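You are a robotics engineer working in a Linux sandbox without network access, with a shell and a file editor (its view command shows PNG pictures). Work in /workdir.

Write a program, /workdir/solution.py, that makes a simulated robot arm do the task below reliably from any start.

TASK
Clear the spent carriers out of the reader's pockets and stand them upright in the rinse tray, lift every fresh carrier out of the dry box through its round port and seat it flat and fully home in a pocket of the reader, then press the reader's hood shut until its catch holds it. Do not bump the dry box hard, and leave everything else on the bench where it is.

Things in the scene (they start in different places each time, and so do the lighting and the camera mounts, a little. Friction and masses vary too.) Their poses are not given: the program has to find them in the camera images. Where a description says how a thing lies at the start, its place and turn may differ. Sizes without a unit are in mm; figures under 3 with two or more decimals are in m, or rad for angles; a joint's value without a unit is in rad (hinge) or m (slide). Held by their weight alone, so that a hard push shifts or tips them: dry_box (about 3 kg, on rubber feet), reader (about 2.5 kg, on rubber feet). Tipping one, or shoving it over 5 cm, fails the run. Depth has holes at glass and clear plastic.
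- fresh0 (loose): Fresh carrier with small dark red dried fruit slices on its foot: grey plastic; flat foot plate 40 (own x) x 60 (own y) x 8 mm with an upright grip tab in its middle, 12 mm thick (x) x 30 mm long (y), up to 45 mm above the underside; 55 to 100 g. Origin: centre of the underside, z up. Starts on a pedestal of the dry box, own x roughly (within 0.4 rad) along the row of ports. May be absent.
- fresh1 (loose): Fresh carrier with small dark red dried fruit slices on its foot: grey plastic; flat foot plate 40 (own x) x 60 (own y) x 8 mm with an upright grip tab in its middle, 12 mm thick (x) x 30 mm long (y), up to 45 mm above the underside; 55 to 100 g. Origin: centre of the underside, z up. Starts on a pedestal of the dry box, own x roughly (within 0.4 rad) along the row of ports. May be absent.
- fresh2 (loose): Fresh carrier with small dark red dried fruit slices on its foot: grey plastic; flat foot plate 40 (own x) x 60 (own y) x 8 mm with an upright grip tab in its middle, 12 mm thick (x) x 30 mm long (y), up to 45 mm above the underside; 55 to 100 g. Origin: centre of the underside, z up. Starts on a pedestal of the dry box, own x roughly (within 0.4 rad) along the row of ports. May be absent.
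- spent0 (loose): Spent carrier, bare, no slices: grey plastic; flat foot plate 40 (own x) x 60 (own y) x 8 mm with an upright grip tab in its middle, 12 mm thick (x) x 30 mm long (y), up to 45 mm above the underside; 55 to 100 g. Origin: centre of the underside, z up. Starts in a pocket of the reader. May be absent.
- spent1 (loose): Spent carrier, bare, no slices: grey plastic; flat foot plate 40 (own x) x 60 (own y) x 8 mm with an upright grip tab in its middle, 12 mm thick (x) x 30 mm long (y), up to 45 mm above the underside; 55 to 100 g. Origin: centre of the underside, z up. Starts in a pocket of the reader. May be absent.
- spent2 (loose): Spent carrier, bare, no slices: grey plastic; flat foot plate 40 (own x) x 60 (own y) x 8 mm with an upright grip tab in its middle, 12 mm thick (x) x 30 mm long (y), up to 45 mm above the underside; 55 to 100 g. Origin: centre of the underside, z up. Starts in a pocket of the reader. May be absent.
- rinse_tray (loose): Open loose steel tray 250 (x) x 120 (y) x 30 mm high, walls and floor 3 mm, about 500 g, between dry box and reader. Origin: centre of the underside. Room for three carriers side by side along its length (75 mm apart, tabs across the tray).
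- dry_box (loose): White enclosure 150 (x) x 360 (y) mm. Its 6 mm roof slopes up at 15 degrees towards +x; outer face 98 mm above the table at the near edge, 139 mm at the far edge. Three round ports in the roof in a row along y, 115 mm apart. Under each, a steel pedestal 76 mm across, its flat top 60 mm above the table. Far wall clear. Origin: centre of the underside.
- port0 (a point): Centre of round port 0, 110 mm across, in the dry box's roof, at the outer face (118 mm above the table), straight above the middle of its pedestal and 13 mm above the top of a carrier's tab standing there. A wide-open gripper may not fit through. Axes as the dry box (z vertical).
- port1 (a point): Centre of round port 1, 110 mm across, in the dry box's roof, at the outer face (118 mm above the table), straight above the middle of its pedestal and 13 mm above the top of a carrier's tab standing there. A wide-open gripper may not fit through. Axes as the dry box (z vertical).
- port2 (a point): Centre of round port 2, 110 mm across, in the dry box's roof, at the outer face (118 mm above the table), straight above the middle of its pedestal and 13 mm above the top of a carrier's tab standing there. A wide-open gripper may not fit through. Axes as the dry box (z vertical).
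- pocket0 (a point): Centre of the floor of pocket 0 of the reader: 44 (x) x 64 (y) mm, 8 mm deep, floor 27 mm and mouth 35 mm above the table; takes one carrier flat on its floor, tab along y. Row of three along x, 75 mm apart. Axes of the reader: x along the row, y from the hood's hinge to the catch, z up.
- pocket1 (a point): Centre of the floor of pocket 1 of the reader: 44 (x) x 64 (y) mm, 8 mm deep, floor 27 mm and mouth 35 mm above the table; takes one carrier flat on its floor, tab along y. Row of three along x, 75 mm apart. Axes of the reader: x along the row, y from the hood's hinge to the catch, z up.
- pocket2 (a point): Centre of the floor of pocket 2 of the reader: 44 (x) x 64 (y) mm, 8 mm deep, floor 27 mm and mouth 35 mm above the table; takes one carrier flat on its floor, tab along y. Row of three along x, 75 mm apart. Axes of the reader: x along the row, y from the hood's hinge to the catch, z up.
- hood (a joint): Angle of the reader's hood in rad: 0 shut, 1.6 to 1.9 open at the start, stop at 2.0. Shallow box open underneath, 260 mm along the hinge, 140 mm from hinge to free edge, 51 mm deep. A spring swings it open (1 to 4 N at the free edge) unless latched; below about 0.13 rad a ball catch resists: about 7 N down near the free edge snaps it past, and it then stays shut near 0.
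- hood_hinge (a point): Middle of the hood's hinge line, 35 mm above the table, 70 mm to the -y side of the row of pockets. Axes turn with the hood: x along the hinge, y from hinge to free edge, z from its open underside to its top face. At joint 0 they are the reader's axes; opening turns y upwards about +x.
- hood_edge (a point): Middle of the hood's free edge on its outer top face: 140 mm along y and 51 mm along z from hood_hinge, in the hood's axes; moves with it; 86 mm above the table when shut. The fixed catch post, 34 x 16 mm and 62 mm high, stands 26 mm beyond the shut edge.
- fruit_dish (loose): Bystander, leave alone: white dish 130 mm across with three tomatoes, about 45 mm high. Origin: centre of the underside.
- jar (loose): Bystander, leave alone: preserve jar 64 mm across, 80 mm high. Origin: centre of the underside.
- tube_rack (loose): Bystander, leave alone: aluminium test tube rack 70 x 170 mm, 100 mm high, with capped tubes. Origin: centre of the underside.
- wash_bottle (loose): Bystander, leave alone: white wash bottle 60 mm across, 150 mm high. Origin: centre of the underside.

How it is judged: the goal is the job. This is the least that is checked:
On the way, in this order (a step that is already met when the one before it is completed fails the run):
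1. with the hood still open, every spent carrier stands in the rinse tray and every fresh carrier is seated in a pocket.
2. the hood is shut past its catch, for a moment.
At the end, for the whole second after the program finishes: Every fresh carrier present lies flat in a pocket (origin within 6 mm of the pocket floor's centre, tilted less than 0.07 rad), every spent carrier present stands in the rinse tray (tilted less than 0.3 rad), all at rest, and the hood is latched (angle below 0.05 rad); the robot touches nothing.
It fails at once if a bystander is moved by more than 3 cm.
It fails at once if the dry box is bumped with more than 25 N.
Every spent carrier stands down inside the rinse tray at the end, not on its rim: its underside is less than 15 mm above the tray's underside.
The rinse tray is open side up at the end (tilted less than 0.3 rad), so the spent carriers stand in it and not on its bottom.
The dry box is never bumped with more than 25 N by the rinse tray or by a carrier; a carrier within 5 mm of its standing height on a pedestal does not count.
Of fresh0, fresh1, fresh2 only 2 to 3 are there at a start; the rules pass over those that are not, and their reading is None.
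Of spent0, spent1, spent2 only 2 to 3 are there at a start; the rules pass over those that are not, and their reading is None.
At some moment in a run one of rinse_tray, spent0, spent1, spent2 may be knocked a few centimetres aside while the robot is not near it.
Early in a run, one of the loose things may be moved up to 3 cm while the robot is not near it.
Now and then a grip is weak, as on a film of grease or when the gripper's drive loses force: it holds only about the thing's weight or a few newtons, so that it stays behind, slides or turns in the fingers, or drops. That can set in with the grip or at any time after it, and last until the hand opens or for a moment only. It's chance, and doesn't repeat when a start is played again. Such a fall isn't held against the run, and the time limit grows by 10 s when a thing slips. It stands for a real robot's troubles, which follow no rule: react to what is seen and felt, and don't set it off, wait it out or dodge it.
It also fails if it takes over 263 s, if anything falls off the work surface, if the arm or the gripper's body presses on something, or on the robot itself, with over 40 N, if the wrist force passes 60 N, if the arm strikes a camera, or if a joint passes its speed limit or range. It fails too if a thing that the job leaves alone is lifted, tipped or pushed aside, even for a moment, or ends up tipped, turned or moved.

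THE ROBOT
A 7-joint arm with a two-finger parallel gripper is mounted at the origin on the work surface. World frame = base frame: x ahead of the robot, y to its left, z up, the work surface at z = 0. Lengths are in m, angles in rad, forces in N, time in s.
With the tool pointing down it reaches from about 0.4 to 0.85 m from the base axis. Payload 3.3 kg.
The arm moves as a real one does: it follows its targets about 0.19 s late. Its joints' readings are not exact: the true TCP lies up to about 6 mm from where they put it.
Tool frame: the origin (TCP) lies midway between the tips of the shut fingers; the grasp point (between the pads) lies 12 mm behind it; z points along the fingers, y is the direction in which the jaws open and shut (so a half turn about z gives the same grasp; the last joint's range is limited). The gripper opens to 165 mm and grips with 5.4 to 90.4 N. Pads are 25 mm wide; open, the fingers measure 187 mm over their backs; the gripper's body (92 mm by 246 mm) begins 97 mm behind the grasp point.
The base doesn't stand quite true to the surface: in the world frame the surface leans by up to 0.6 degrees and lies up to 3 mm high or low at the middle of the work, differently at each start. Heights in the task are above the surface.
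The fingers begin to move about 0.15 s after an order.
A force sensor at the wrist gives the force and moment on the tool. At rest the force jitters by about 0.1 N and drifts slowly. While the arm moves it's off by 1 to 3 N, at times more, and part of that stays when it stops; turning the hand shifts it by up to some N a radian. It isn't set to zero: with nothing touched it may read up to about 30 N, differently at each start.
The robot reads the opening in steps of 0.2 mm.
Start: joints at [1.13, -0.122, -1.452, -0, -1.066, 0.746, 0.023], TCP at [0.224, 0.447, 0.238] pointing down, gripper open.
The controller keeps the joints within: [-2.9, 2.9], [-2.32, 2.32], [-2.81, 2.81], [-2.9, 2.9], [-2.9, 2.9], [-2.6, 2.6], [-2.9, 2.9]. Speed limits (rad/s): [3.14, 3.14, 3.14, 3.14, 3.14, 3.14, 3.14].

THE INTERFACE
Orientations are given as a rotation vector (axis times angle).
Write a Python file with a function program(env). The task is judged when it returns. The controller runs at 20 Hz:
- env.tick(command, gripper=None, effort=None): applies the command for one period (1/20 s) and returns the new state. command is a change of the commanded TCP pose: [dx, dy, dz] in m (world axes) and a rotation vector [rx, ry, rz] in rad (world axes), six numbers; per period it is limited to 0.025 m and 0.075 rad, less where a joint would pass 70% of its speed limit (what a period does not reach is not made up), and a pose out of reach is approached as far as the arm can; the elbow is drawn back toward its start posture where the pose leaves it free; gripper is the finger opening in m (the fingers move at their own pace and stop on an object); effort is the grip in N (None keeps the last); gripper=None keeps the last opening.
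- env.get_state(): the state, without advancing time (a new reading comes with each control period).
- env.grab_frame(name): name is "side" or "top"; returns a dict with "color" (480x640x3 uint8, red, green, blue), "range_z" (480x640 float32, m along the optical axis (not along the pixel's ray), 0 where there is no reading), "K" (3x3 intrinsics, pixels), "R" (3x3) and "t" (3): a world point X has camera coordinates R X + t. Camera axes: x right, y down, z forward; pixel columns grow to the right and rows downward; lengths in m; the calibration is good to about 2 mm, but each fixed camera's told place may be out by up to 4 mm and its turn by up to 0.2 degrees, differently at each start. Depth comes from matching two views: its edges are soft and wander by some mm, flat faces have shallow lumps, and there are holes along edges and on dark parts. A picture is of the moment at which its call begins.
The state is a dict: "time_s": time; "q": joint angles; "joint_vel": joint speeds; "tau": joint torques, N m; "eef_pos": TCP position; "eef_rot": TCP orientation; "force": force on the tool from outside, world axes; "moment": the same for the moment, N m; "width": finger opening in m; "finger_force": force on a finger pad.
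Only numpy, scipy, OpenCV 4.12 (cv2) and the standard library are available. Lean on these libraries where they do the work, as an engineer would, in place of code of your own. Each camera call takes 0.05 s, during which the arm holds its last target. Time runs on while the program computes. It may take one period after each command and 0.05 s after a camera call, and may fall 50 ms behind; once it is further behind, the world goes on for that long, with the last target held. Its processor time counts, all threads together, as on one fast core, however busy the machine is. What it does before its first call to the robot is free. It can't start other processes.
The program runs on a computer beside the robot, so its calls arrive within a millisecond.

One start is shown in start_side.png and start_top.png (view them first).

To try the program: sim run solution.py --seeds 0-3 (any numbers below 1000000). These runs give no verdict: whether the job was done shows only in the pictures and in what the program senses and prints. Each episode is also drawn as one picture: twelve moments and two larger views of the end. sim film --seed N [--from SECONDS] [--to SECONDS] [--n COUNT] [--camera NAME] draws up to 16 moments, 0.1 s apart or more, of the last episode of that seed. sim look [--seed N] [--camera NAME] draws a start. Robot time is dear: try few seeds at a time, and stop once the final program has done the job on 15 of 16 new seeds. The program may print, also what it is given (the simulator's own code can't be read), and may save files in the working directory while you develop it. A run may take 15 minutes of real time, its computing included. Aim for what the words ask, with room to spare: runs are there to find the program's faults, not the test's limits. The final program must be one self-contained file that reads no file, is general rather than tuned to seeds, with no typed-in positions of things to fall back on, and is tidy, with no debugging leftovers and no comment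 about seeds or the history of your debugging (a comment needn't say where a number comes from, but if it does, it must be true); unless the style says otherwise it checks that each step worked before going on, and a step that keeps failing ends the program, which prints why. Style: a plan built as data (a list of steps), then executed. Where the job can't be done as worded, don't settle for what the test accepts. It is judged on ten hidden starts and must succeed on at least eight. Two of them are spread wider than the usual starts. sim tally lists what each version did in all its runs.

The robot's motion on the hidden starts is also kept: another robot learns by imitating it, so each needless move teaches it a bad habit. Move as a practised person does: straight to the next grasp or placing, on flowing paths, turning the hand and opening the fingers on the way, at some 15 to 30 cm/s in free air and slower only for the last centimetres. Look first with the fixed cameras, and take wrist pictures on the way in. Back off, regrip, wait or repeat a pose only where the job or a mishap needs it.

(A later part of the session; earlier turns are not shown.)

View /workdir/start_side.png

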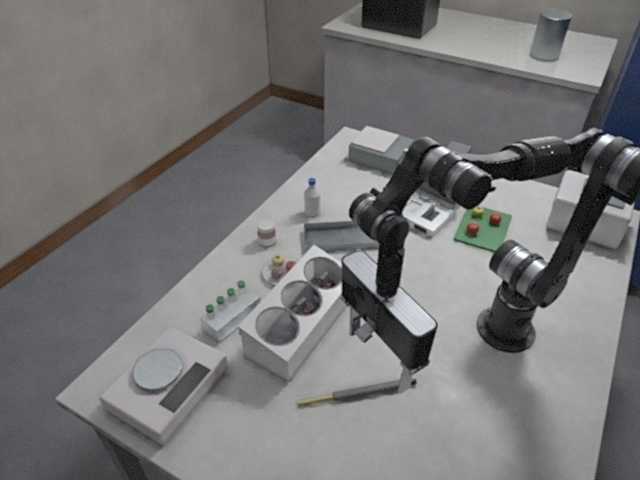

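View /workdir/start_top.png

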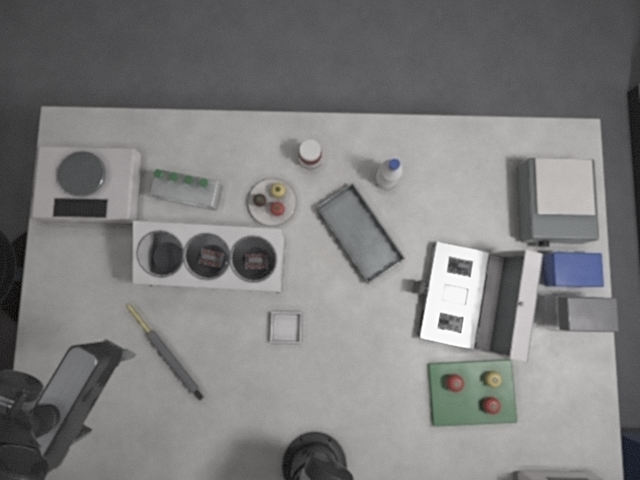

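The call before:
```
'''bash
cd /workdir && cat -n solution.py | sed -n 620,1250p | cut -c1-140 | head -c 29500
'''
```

```text
   620	
   621	    def put(self, carrier, pose):
   622	        """Accept a fitted pose, made level if the carrier stands in a pocket or on level ground."""
   623	        under = self.ground(to_bench(pose, block(0.8 * FOOT, 0, 0, (5, 7, 1))))
   624	        level = np.median(under)
   625	        if tilt_of(pose) < 0.22 and under.max() - level < 0.004 and abs(pose[2] - level) < 0.006:
   626	            pose = pose_of(*to_bench(pose, [0, 0, TAB_TOP / 2])[:2], level, pose[3])
   627	        carrier.seated &= bool(np.linalg.norm(pose[:3] - carrier.pose[:3]) < 0.007)
   628	        carrier.pose, carrier.lost = carrier.pose if carrier.seated else pose, False
   629	
   630	
   631	# ---------------------------------------------------------------- moving
   632	
   633	def timed(poses, speeds, end_speed=0.0):
   634	    """One pose per period along a dense path, from rest, within limits of speed and acceleration."""
   635	    keep = np.r_[True, np.linalg.norm(np.diff(poses, axis=0), axis=1) > 1e-7]
   636	    if keep.sum() < 3:
   637	        return poses[-1:]
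   638	    poses, v = poses[keep], np.broadcast_to(speeds, len(keep))[keep]
   639	    chords = np.diff(poses * PATH_SCALE, axis=0)
   640	    ds = np.linalg.norm(chords, axis=1)
   641	    bend = np.linalg.norm(np.diff(chords / ds[:, None], axis=0), axis=1) * 2 / (ds[1:] + ds[:-1])
   642	    v[1:-1] = np.minimum(v[1:-1], np.sqrt(2 * ACCEL / (bend + 1e-6)))
   643	    v[0], v[-1] = 0, end_speed
   644	    for i in range(len(ds)):
   645	        v[i + 1] = min(v[i + 1], np.sqrt(v[i] ** 2 + 2 * ACCEL * ds[i]))
   646	    for i in reversed(range(len(ds))):
   647	        v[i] = min(v[i], np.sqrt(v[i + 1] ** 2 + 2 * ACCEL * ds[i]))
   648	    times = np.r_[0, np.cumsum(2 * ds / (v[1:] + v[:-1]))]
   649	    return interp1d(times, poses, axis=0)(np.linspace(0, times[-1], int(times[-1] / DT) + 2)[1:])
   650	
   651	
   652	def arch(heights, start, goal, hang):
   653	    """Poses straight up from the start, over whatever stands in the way, and straight down to the goal.
   654	
   655	    `hang` is how far the load reaches below the fingertips.
   656	    """
   657	    if np.linalg.norm(np.delete((goal - start) * PATH_SCALE, 2)) < 0.008:      # already over the goal
   658	        return np.linspace(start, goal, 60)
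   659	    u = np.linspace(0, 1, 80)
   660	    poses = start + ease(u)[:, None] * (goal - start)
   661	    under = cv2.dilate(heights, disc(10 if hang else 7))[cells_of(poses)]
   662	    floor = np.maximum(under, POCKET_FLOOR + TAB_TOP) + hang + 0.014
   663	    body = BODY_POINTS @ Rotation.from_euler("ZYX", poses[:, 3:]).as_matrix().transpose(0, 2, 1)
   664	    floor = np.maximum(floor, (heights[cells_of(body + poses[:, None, :3])] - body[..., 2]).max(1) + 0.02)
   665	    clear = np.array([floor[np.linalg.norm(poses[:, :2] - end[:2], axis=1) < 0.025].max() for end in (start, goal)])
   666	    span = np.linalg.norm(goal[:2] - start[:2])
   667	    for rise in np.arange(min(0.03 + 0.08 * span, 0.5 * span), 0.25, 0.01):
   668	        controls = np.maximum(clear.repeat(2) + [0, rise, rise, 0], np.repeat([start[2], goal[2]], 2))
   669	        poses[:, 2] = BPoly(controls[:, None], [0, 1])(u)
   670	        if np.all(poses[:, 2] > floor - 0.001):
   671	            break
   672	        clear = np.maximum(clear, min(clear.min() + 0.01, floor.max()))
   673	    return np.vstack([np.linspace(start, poses[0], 60), poses, np.linspace(poses[-1], goal, 60)])
   674	
   675	
   676	class Arm:
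   677	    """The robot, commanded and read in the bench frame."""
   678	
   679	    def __init__(self, env, plane):
   680	        self.env = env
   681	        self.lean, self.origin = lean_of(plane), np.array([0, 0, plane[2]])
   682	        self.forces = deque(maxlen=8)
   683	        self.opening = self.effort = None
   684	        self.holding = self.firm = False
   685	        self.target = pose_of()
   686	        self.read(env.tick(np.zeros(6)))
   687	        self.target, self.usual_force = self.pose.copy(), self.force.copy()
   688	
   689	    def read(self, state):
   690	        turn = self.lean.inv() * Rotation.from_rotvec(state["eef_rot"]) * TOOL.inv()
   691	        self.pose = np.r_[self.lean.inv().apply(state["eef_pos"] - self.origin), turn.as_euler("ZYX")]
   692	        self.pose[3] = np.unwrap([self.target[3], self.pose[3]])[1]
   693	        self.time, self.width, self.squeeze = state["time_s"], state["width"], state["finger_force"]
   694	        self.force = np.array(state["force"])
   695	        self.forces.append(self.force)
   696	
   697	    def match_height(self, view):
   698	        """Make the hand's height agree with the camera's, going by the flat top of the gripper's body."""
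   699	        p = to_local(self.pose, view.points[view.height > TALLEST]) - [0, 0, BODY_TOP]
   700	        on_top = (np.abs(np.abs(p[:, 0]) - 0.08) < 0.025) & (np.abs(p[:, 1]) < 0.012) & (np.abs(p[:, 2]) < 0.025)
   701	        if on_top.sum() > 100:
   702	            error = pose_of(z=np.median(p[on_top, 2]))
   703	            self.origin, self.pose, self.target = self.origin - error[:3], self.pose + error, self.target + error
   704	
   705	    def recent_force(self):
   706	        return np.median(self.forces, axis=0)
   707	
   708	    def step(self, pose):
   709	        """Command one period's move towards the pose, and watch the grip."""
   710	        change = pose - self.target
   711	        pose = self.target + change / max(1, np.linalg.norm(change[:3]) / 0.02, np.abs(change[3:]).sum() / 0.07)
   712	        turn = (rotation(pose) * rotation(self.target).inv()).as_rotvec()
   713	        command = self.lean.apply([pose[:3] - self.target[:3], turn]).ravel()
   714	        self.target = pose
   715	        self.read(self.env.tick(command, gripper=self.opening, effort=self.effort))
   716	        if self.holding and self.width < EMPTY:
   717	            self.holding = self.firm = False
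   718	            raise Slip("the carrier slipped out of the fingers")
   719	        if self.firm and self.squeeze < 0.3 * FIRM_GRIP:
   720	            self.firm = False
   721	            raise Slip("the grip went weak")
   722	
   723	    def hold(self, seconds):
   724	        for _ in range(round(seconds / DT)):
   725	            self.step(self.target)
   726	
   727	    def guarded_step(self, pose):
   728	        """Step, but stop where the hand is if the force has jumped and is still rising."""
   729	        self.step(pose)
   730	        force = self.force - self.usual_force
   731	        lifting_off = self.target[2] > self.pose[2] - 0.003 and force[2] > np.linalg.norm(force[:2])
   732	        rising = np.linalg.norm(force) > np.linalg.norm(self.forces[-2] - self.usual_force) + 1
   733	        if np.linalg.norm(force) > 12 and rising and not lifting_off:
   734	            self.step(self.pose)
   735	            self.hold(LAG)
   736	            raise Mishap("the hand met something on its way")
   737	        self.usual_force += np.clip(0.1 * force, -0.3, 0.3)
   738	
   739	    def move(self, goal, speed, end_speed=0.0):
   740	        for pose in timed(np.linspace(self.target, goal, 30), speed, end_speed):
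   741	            self.guarded_step(pose)
   742	
   743	    def touch_down(self, lowest):
   744	        """Creep down to a contact and ease off; returns the force reading from just before it.
   745	
   746	        A weak grip cannot pass the contact on, so with one the move may end at `lowest` unfelt.
   747	        """
   748	        free = self.recent_force()
   749	        while self.pose[2] > lowest and self.target[2] > lowest - 0.006:
   750	            free = self.recent_force()
   751	            self.step(self.target - pose_of(z=CREEP * DT))
   752	            if self.force[2] - free[2] > 2.0:
   753	                self.step(self.target + pose_of(z=CREEP * (LAG + DT)))
   754	                return free
   755	        if self.firm:
   756	            raise Mishap("the carrier was not felt to touch down")
   757	        return free
   758	
   759	    def grip(self, thickness):
   760	        """Close gently, giving way along the jaws if one finger meets the tab first, then squeeze.
   761	
   762	        Returns how far the tab has drawn the hand along the jaws.
   763	        """
   764	        jaw, free, start = rotation(self.target).apply([1, 0, 0]), self.recent_force(), self.pose
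   765	        for tick in range(26):
   766	            self.opening = max(self.opening - 0.004, 0)
   767	            push, lift = (self.force - free) @ jaw, (self.force - free)[2]
   768	            give = np.sign(push) * max(abs(push) - 1.2, 0) * jaw + [0, 0, max(lift - 3, 0) / 2]
   769	            self.step(self.target + pose_of(*np.clip(0.0003 * give, -0.001, 0.001)))
   770	            if self.width < EMPTY:
   771	                raise Mishap("the fingers closed on nothing")
   772	            stalled = tick > 16             # on a carrier that sits crooked between the pads
   773	            closed = abs(self.width - thickness) < (0.006 if stalled else 0.003)
   774	            if closed or stalled:
   775	                self.effort = FIRM_GRIP
   776	            if closed and self.squeeze > 0.6 * FIRM_GRIP:
   777	                self.holding = self.firm = True
   778	                return jaw * ((self.pose - start)[:3] @ jaw)
   779	        raise Slip("the grip is weak") if closed else Mishap("the fingers did not close on the carrier")
   780	
   781	    def release(self):
   782	        self.holding = self.firm = False
   783	        self.opening = self.width + 0.018
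   784	        for _ in range(20):
   785	            self.hold(DT)
   786	            if self.width > self.opening - 0.008:
   787	                return
   788	        raise Mishap("the fingers do not open")
   789	
   790	
   791	# ---------------------------------------------------------------- the job
   792	
   793	class Job:
   794	    """The steps a plan is made of. Each checks its own result and raises Mishap if it is wrong."""
   795	
   796	    def __init__(self, env):
   797	        self.top, self.side = Camera(env, "top"), Camera(env, "side")
   798	        self.arm = Arm(env, (self.top.plane + self.side.plane) / 2)
   799	        view = View(self.top, self.arm.pose, frames=3)
   800	        self.arm.match_height(view)
   801	        self.scene = Scene(view)
   802	        self.aim = pose_of()            # from where a tab is seen to where the fingers feel it
   803	        self.seat_aim = None            # from where a pocket is seen to where the last carrier went home
   804	        self.caution = 1.0              # scales the lead-in at the next pocket
   805	        self.grip_point = np.array([0, 0, GRIP_HEIGHT])     # the TCP in the held carrier's frame
   806	        self.gripped_at = None          # the hand's pose when it took hold
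   807	        self.landing = False            # the held carrier is at or just above its resting place
   808	
   809	    def travel(self, find_goal, look_within=0.0, slow_within=0.025, end_speed=0.0, sidestep=0.0):
   810	        """Arch over to a goal, looking again on the way and steering to where it is by then.
   811	
   812	        `sidestep` is a small level move made during the first centimetres of the rise.
   813	        """
   814	        arm, goal = self.arm, find_goal()
   815	        hang = 0 if not arm.holding else GRIP_HEIGHT + 0.006 if arm.firm else TAB_TOP + 0.01
   816	        poses = arch(self.scene.heights, arm.target + sidestep, goal, hang)
   817	        gone = np.r_[0, np.cumsum(np.linalg.norm(np.diff(poses[:, :3], axis=0), axis=1))]
   818	        poses -= sidestep * (1 - ease((gone[:, None] - 0.002) / 0.022))
   819	        speeds = np.select([gone > gone[-1] - slow_within, gone < 0.012], [NEAR, 0.1], FAST)
   820	        path = deque(timed(poses, speeds, end_speed))
   821	        change, steer_from, taking_in = pose_of(), None, None
   822	        while path or taking_in:
   823	            pose = path.popleft() if path else goal
   824	            away = np.linalg.norm(pose[:2] - goal[:2]) + max(pose[2] - goal[2] - 0.07, 0)
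   825	            look_now = np.linalg.norm(pose[:2] - goal[:2]) < look_within
   826	            if look_now and path:
   827	                pose = path.popleft()       # makes up for the period that the picture takes
   828	            arm.guarded_step(pose + change * ease(1 - away / steer_from) if steer_from else pose)
   829	            if look_now:
   830	                look_within, taking_in = 0, self.scene.update(View(self.top, arm.pose))
   831	            elif taking_in and next(taking_in, "finished"):
   832	                change, steer_from, taking_in = find_goal() - goal, away + 1e-6, None
   833	                if np.linalg.norm(change * PATH_SCALE) > 0.6 * away + 0.005:
   834	                    return self.travel(find_goal, 0, slow_within, end_speed)
   835	
   836	    def take_hold(self, carrier, thickness=2 * TAB[0]):
   837	        drawn = self.arm.grip(thickness)
   838	        if carrier.seated:
   839	            self.aim = self.aim + pose_of(*drawn[:2])
   840	        if carrier.fresh:
   841	            self.scene.unclaimed_ports.clear()
   842	        carrier.held, carrier.seated, self.gripped_at = True, False, self.arm.target
   843	
   844	    def let_go(self, carrier, pose, lost=False):
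   845	        carrier.pose, carrier.lost = pose, lost
   846	        carrier.held = carrier.askew = self.landing = False
   847	        self.arm.release()
   848	
   849	    def port_sidestep(self, carrier):
   850	        """The move towards a port's axis that lets a carrier, just gripped, pass the port with room."""
   851	        if np.linalg.norm(self.arm.target - self.gripped_at) < 0.005:
   852	            for pedestal in self.scene.pedestals():
   853	                off = (carrier.pose - pedestal)[:3]
   854	                if np.linalg.norm(off) < PEDESTAL_RADIUS:
   855	                    excess = np.linalg.norm(to_bench(carrier.pose, FOOT_CORNERS) - pedestal[:3], axis=1).max() - 0.044
   856	                    return pose_of(*-off[:2]) * np.clip(excess / (np.linalg.norm(off) + 1e-6), 0, 1)
   857	        return pose_of()
   858	
   859	    def set_down(self, carrier, find_hand, look_within=0.0):
   860	        """Carry the held carrier over and lower it until it is felt to stand."""
   861	        hover = pose_of(z=0.025 if carrier.askew else 0.006)
   862	        self.travel(lambda: find_hand() + self.aim + hover, look_within, 0.045, CREEP, self.port_sidestep(carrier))
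   863	        hand = self.arm.target - self.aim - hover
   864	        self.landing = True
   865	        self.arm.touch_down(hand[2] - (0.012 if self.arm.firm else 0.004))
   866	
   867	    # The usual steps
   868	
   869	    def grasp_for(self, carrier):
   870	        """The hand's pose on the tab: central, deep and well open unless something is in the way."""
   871	        if carrier.lost:
   872	            raise Mishap("the carrier is not where it was")
   873	        pose = within_wrist_range(carrier.pose)
   874	        openings = (OPENING + 0.01 * carrier.seated, 0.028, 0.023)
   875	        for cant, z, y, opening in product(CANTS, (GRIP_HEIGHT, 0.031), (0, -0.008, 0.008), openings):
   876	            grasp = shifted(shifted(pose, 0, y, z + 0.01) + pose_of(pitch=cant), z=-0.01)
   877	            if carrier.seated or self.scene.hand_fits(grasp, opening, carrier):
   878	                break
   879	        else:       # without the usual margin around the fingers
   880	            z, y, opening = GRIP_HEIGHT, 0, openings[-1]
   881	            grasp = shifted(pose, z=z)
   882	            if not self.scene.body_fits(grasp):
   883	                raise Mishap("there is no room for the hand")
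   884	        self.grip_point, self.arm.opening, self.arm.effort = np.array([0, y, z]), opening, SOFT_GRIP
   885	        return grasp + self.aim
   886	
   887	    def pick(self, carrier):
   888	        arm = self.arm
   889	        back = 0.03 * (tilt_of(carrier.pose) > 0.15)        # a leaning tab is approached along its axis
   890	        self.travel(lambda: shifted(self.grasp_for(carrier), z=back), look_within=0.33, slow_within=0.03)
   891	        if back:
   892	            arm.move(shifted(arm.target, z=-back), NEAR / 2)
   893	        self.take_hold(carrier)
   894	
   895	    def stand_in_tray(self, carrier):
   896	        spot = carrier.pose
   897	
   898	        def hand():
   899	            nonlocal spot
   900	            spot = self.scene.tray_spot(near=spot)
   901	            return shifted(spot, *self.grip_point)
   902	
   903	        self.set_down(carrier, hand, look_within=0.22)
   904	        self.let_go(carrier, spot)
   905	
   906	    def seat_in_pocket(self, carrier):
   907	        """Seat a carrier by feel: one corner into the pocket, up to both walls, then flat."""
   908	        arm = self.arm
   909	
   910	        def pocket():
   911	            free = self.scene.free_pockets()
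   912	            if not free:
   913	                raise Mishap("no pocket is free")
   914	            return within_wrist_range(free[0])
   915	
   916	        turned = np.sin((pocket()[3] - arm.target[3]) / 2) ** 2     # errors cancel less the more the hand turns
   917	        lead_in = LEAD_IN * min(self.caution + 0.7 * turned, 1.5)
   918	
   919	        def entry():
   920	            home = pocket() + (self.aim if self.seat_aim is None else self.seat_aim)
   921	            return self.hand_for_corner(shifted(home, *(POCKET - lead_in), 0.010) + TIPPED)
   922	
   923	        self.travel(entry, look_within=0.33, end_speed=CREEP, sidestep=self.port_sidestep(carrier))
   924	        self.landing, self.seat_aim, self.caution = True, None, 1.5     # kept if this try fails
   925	        free = arm.touch_down(arm.target[2] - 0.018)
   926	        dipped_to = self.corner_of(arm.pose)[2]
   927	        self.slide_into_corner(pocket(), free, 2 * lead_in + 0.016)
   928	        self.lay_flat(free)
   929	        if self.corner_of(arm.pose)[2] > min(dipped_to + 0.0032, DECK_TOP):
   930	            raise Mishap("the carrier did not go home")
   931	        self.seat_aim = pose_of(*(self.corner_of(arm.target) - shifted(pocket(), *POCKET))[:2])
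   932	        self.caution = 0.75
   933	        carrier.seated = True
   934	        self.let_go(carrier, pocket())
   935	
   936	    def corner_of(self, hand):
   937	        """The pose of the (+x, +y) bottom corner of the held carrier."""
   938	        return shifted(hand, *(np.r_[FOOT, 0] - self.grip_point))
   939	
   940	    def hand_for_corner(self, corner):
   941	        return shifted(corner, *(self.grip_point - np.r_[FOOT, 0]))
   942	
   943	    def slide_into_corner(self, pocket, free, farthest):
   944	        """Slide the dipped corner up to the pocket's end wall, then its side wall, and ease off each.
   945	
   946	        One wall at a time, since friction along the first would feel like the second.
   947	        """
   948	        arm = self.arm
   949	        axes, level = rotation(pocket).as_matrix().T[:2], arm.pose[2] + 0.0003
   950	        arm.step(arm.target + pose_of(z=0.0005))
   951	        arm.hold(DT)
   952	        for i in (1, 0):
   953	            pushes = deque([0], maxlen=2)
   954	            for _ in range(int(farthest[i] / (SLIDE * DT))):
   955	                arm.step(arm.target + pose_of(*(SLIDE * DT * axes[i, :2]), 0.15 * (level - arm.pose[2])))
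   956	                force = arm.force - free
   957	                friction = np.clip(force[2], 0, 4) + max(abs(force @ axes[1 - i]) - 0.5, 0)
   958	                pushes.append(-force @ axes[i] - friction)
   959	                if min(pushes) > 1.4 or -force @ axes[i] > 7:
   960	                    break
   961	            else:
   962	                raise Mishap("the pocket's walls were not felt")
   963	            overrun = (arm.target - arm.pose)[:3] @ axes[i]
   964	            arm.step(arm.target - pose_of(*((overrun + 0.0015) * axes[i])))
   965	
   966	    def lay_flat(self, free):
   967	        """Level the carrier about its dipped corner, then lower it onto the floor."""
   968	        arm = self.arm
   969	        corner = self.corner_of(arm.target)
   970	        for u in ease(np.linspace(0, 1, 10)[1:]):
   971	            arm.step(self.hand_for_corner(corner - u * TIPPED))
   972	        while True:
   973	            force = arm.force - free
   974	            if force[2] > 3 + 0.7 * np.linalg.norm(force[:2]) and (tilt_of(arm.pose) < 0.025 or force[2] > 15):
   975	                break
   976	            if self.corner_of(arm.target)[2] < corner[2] - 0.016:
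   977	                raise Mishap("the pocket's floor was not felt")
   978	            arm.step(arm.target + pose_of(*(1.2e-4 * force[:2]), -CREEP * DT))
   979	        arm.step(arm.target + pose_of(z=CREEP * LAG))
   980	        if force[2] > 15:
   981	            raise Mishap("the carrier caught on the pocket's rim")
   982	
   983	    def fingertips_on_hood(self, angle, turn, back=0.0):
   984	        """The hand's pose with the fingertips on (or `back` from) the hood's outer face, near its free edge."""
   985	        y, z = hood_point(angle, HOOD_LENGTH - 0.022, HOOD_DEPTH)
   986	        if angle > np.pi / 2:
   987	            y = hood_point(angle, HOOD_LENGTH, HOOD_DEPTH)[0]
   988	        pose = shifted(self.scene.reader, 0, y - PAD_HALF - back, z) + self.aim + pose_of(yaw=turn)
   989	        pose[3] = min(pose[3], np.arctan2(pose[1], pose[0]) + MAX_YAW)
   990	        return pose
   991	
   992	    def shut_hood(self, _):
   993	        """Sweep the hood over from behind and press it down past its catch."""
   994	        arm, scene = self.arm, self.scene
   995	        turn = -np.pi * (arm.target[3] < scene.reader[3] - np.pi / 2)   # the hand stays the way round it is
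   996	
   997	        def behind_hood():
   998	            for carrier in scene.carriers:
   999	                if not scene.is_done(carrier):
  1000	                    raise Mishap(f"the {carrier.name} is not in its place")
  1001	            skew = self.fingertips_on_hood(scene.hood_angle, turn)[3] - scene.reader[3]
  1002	            return self.fingertips_on_hood(scene.hood_angle, turn, back=0.02 + 0.026 * abs(np.sin(skew)))
  1003	
  1004	        self.travel(behind_hood, look_within=0.02)
  1005	        sweep = np.array([self.fingertips_on_hood(a, turn) for a in np.linspace(scene.hood_angle, 0.2, 60)])
  1006	        free = arm.recent_force()
  1007	        path = np.vstack([np.linspace(arm.target, sweep[0], 10), sweep])
  1008	        for pose in timed(path, np.repeat([NEAR, 0.16], [15, 55]), 0.03):
  1009	            arm.guarded_step(pose)
  1010	        shut = self.fingertips_on_hood(0, turn)
  1011	        press = (shut - sweep[-1]) / (sweep[-1] - shut)[2] * SLIDE * DT
  1012	        limit = 20
  1013	        while arm.force[2] - free[2] < limit and arm.target[2] > shut[2] - 0.018:
  1014	            arm.step(arm.target + press)
  1015	            if arm.pose[2] < shut[2] + 0.005:       # past the catch: the next rise in force is the deck
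  1016	                limit = min(limit, arm.force[2] - free[2] + 6)
  1017	        arm.step(arm.target - press * LAG / DT)
  1018	        arm.move(arm.target + pose_of(z=0.08), FAST)
  1019	        p = to_local(scene.reader, View(self.side, arm.pose).cloud)
  1020	        lid = p[rect_distance(p - [0, 0.025, 0], [0.11, 0.025]) < 0, 2]
  1021	        if len(lid) < 50 or abs(np.median(lid) - HINGE[1] - HOOD_DEPTH) > 0.008:
  1022	            raise Mishap("the hood did not stay shut")
  1023	        scene.latched = True
  1024	
  1025	    # Steps after a mishap
  1026	
  1027	    def take_stock(self, step, mishap):
  1028	        """Bring the hand to a safe state and note what is no longer known."""
  1029	        arm, slipped = self.arm, isinstance(mishap, Slip)
  1030	        carrier = next((c for c in self.scene.carriers if c.held), step.carrier)
  1031	        if carrier is None or not carrier.held:
  1032	            if arm.squeeze > 1 or arm.width < 0.02:
  1033	                arm.release()
  1034	            if carrier is not None and not slipped:
  1035	                carrier.lost = True
  1036	            return
  1037	        risen = arm.pose[2] - self.gripped_at[2]
  1038	        if not self.landing and risen < 0.05 and np.linalg.norm((arm.pose - self.gripped_at)[:2]) < 0.01:
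  1039	            # Hardly off its place: stop rising, put it back and let go.
  1040	            arm.holding = arm.firm = False
  1041	            stop = np.r_[arm.pose[:2], min(arm.target[2], arm.pose[2] + 0.018), self.gripped_at[3:]]
  1042	            for _ in range(6):
  1043	                arm.step(stop)
  1044	            lifted = arm.width > EMPTY
  1045	            if lifted:
  1046	                arm.touch_down(self.gripped_at[2] + 0.004)
  1047	            self.let_go(carrier, carrier.pose, lost=not slipped or (lifted and risen > 0.015))
  1048	        elif not arm.holding or (self.landing and slipped):
  1049	            self.let_go(carrier, shifted(arm.pose, z=-GRIP_HEIGHT), lost=True)
  1050	        else:
  1051	            carrier.askew, arm.firm, self.landing = True, False, False
  1052	            self.scene.in_doubt = not slipped and step.action is not Job.seat_in_pocket
  1053	
  1054	    def park(self, carrier):
  1055	        """Stand a carrier that sits askew in the fingers on the table, to be gripped afresh."""
  1056	        yaw = self.arm.target[3]
  1057	        for spot, turn in product(self.scene.bare_spots(self.arm.target, 0.055), (0, -0.6, 0.6)):
  1058	            hand = shifted(within_wrist_range(pose_of(*spot, yaw + turn)), *self.grip_point)
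  1059	            if self.scene.hand_fits(hand - pose_of(z=0.01), OPENING, carrier):
  1060	                self.set_down(carrier, lambda: hand)
  1061	                return self.let_go(carrier, pose_of(*spot), lost=True)
  1062	        raise Mishap("there is no room on the table")
  1063	
  1064	    def step_aside(self, place, swing=0.7):
  1065	        """Swing the arm about its base, away from a place, so that the top camera sees it."""
  1066	        arm = self.arm
  1067	        bearing = np.arctan2(place[1], place[0])
  1068	        bearing -= np.copysign(swing, bearing)
  1069	        yaw = np.clip(arm.target[3], bearing - 2.5, bearing + 1)
  1070	        self.travel(lambda: pose_of(0.45 * np.cos(bearing), 0.45 * np.sin(bearing), 0.21, yaw))
  1071	        arm.hold(LAG)
  1072	
  1073	    def survey(self):
  1074	        view = View(self.top, self.arm.pose, frames=3)
  1075	        for _ in self.scene.update(view):
  1076	            pass
  1077	        return view
  1078	
  1079	    def look_again(self, _):
  1080	        """See what the hand has run into."""
  1081	        self.step_aside(self.arm.pose)
  1082	        self.survey()
  1083	        self.scene.in_doubt = False
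  1084	
  1085	    def search(self, carrier):
  1086	        """Find a lost carrier, moving the arm aside only if it may be hiding it."""
  1087	        hidden = np.linalg.norm((self.arm.pose - carrier.pose)[:2]) < 0.15
  1088	        for swing in (0.7 * hidden, 1.1):
  1089	            if swing:
  1090	                self.step_aside(carrier.pose, swing)
  1091	            self.scene.find(self.survey(), carrier)
  1092	            if not carrier.lost:
  1093	                return
  1094	        raise Mishap("the carrier is not to be seen")
  1095	
  1096	    def stand_up(self, carrier):
  1097	        """Right a fallen carrier: grip its foot with the hand leaning one way, set it down leaning the other.
  1098	
  1099	        Where there is no room to lean, it is instead laid on a bare spot that has the room.
  1100	        """
  1101	        arm = self.arm
  1102	        grasp, hand, thickness, arm.opening = plan_righting(self.scene, carrier)
  1103	        arm.effort = SOFT_GRIP
  1104	        above = grasp + self.aim + pose_of(z=0.008)
  1105	        self.travel(lambda: shifted(above, z=0.04), slow_within=0.01)
  1106	        arm.move(above, NEAR, CREEP)
  1107	        arm.touch_down(grasp[2])
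  1108	        self.take_hold(carrier, thickness)
  1109	        carrier.askew, arm.firm = True, False
  1110	        self.set_down(carrier, lambda: hand)
  1111	        self.let_go(carrier, pose_of(*hand[:2]), lost=True)
  1112	
  1113	
  1114	def plan_righting(scene, carrier):
  1115	    """Choose a grasp on a fallen carrier and where to take it.
  1116	
  1117	    Returns the hand's poses at both ends, the thickness gripped and the opening to come with.
  1118	    """
  1119	    axes = rotation(carrier.pose).as_matrix().T
  1120	    level = int(abs(axes[1, 2]) < abs(axes[0, 2]))      # the foot's more nearly level axis
  1121	    x = axes[level] * np.sign(np.cross(axes[level], axes[2])[2])
  1122	    # A frame on the carrier: x along that axis, y downwards in the foot, z along the tab.
  1123	    lying = np.r_[carrier.pose[:3], Rotation.from_matrix(np.c_[x, np.cross(axes[2], x), axes[2]]).as_euler("ZYX")]
  1124	    Hold = namedtuple("Hold", "point turn thickness")
  1125	    middle = [0, -0.002, FOOT_TOP / 2]
  1126	    leaning = Hold(middle, Rotation.from_euler("x", LYING - SWING), 2 * FOOT[level])
  1127	    upright = Hold(middle, Rotation.from_euler("x", LYING), 2 * FOOT[level])
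  1128	    by_edge = Hold([0, 0.013 -
```

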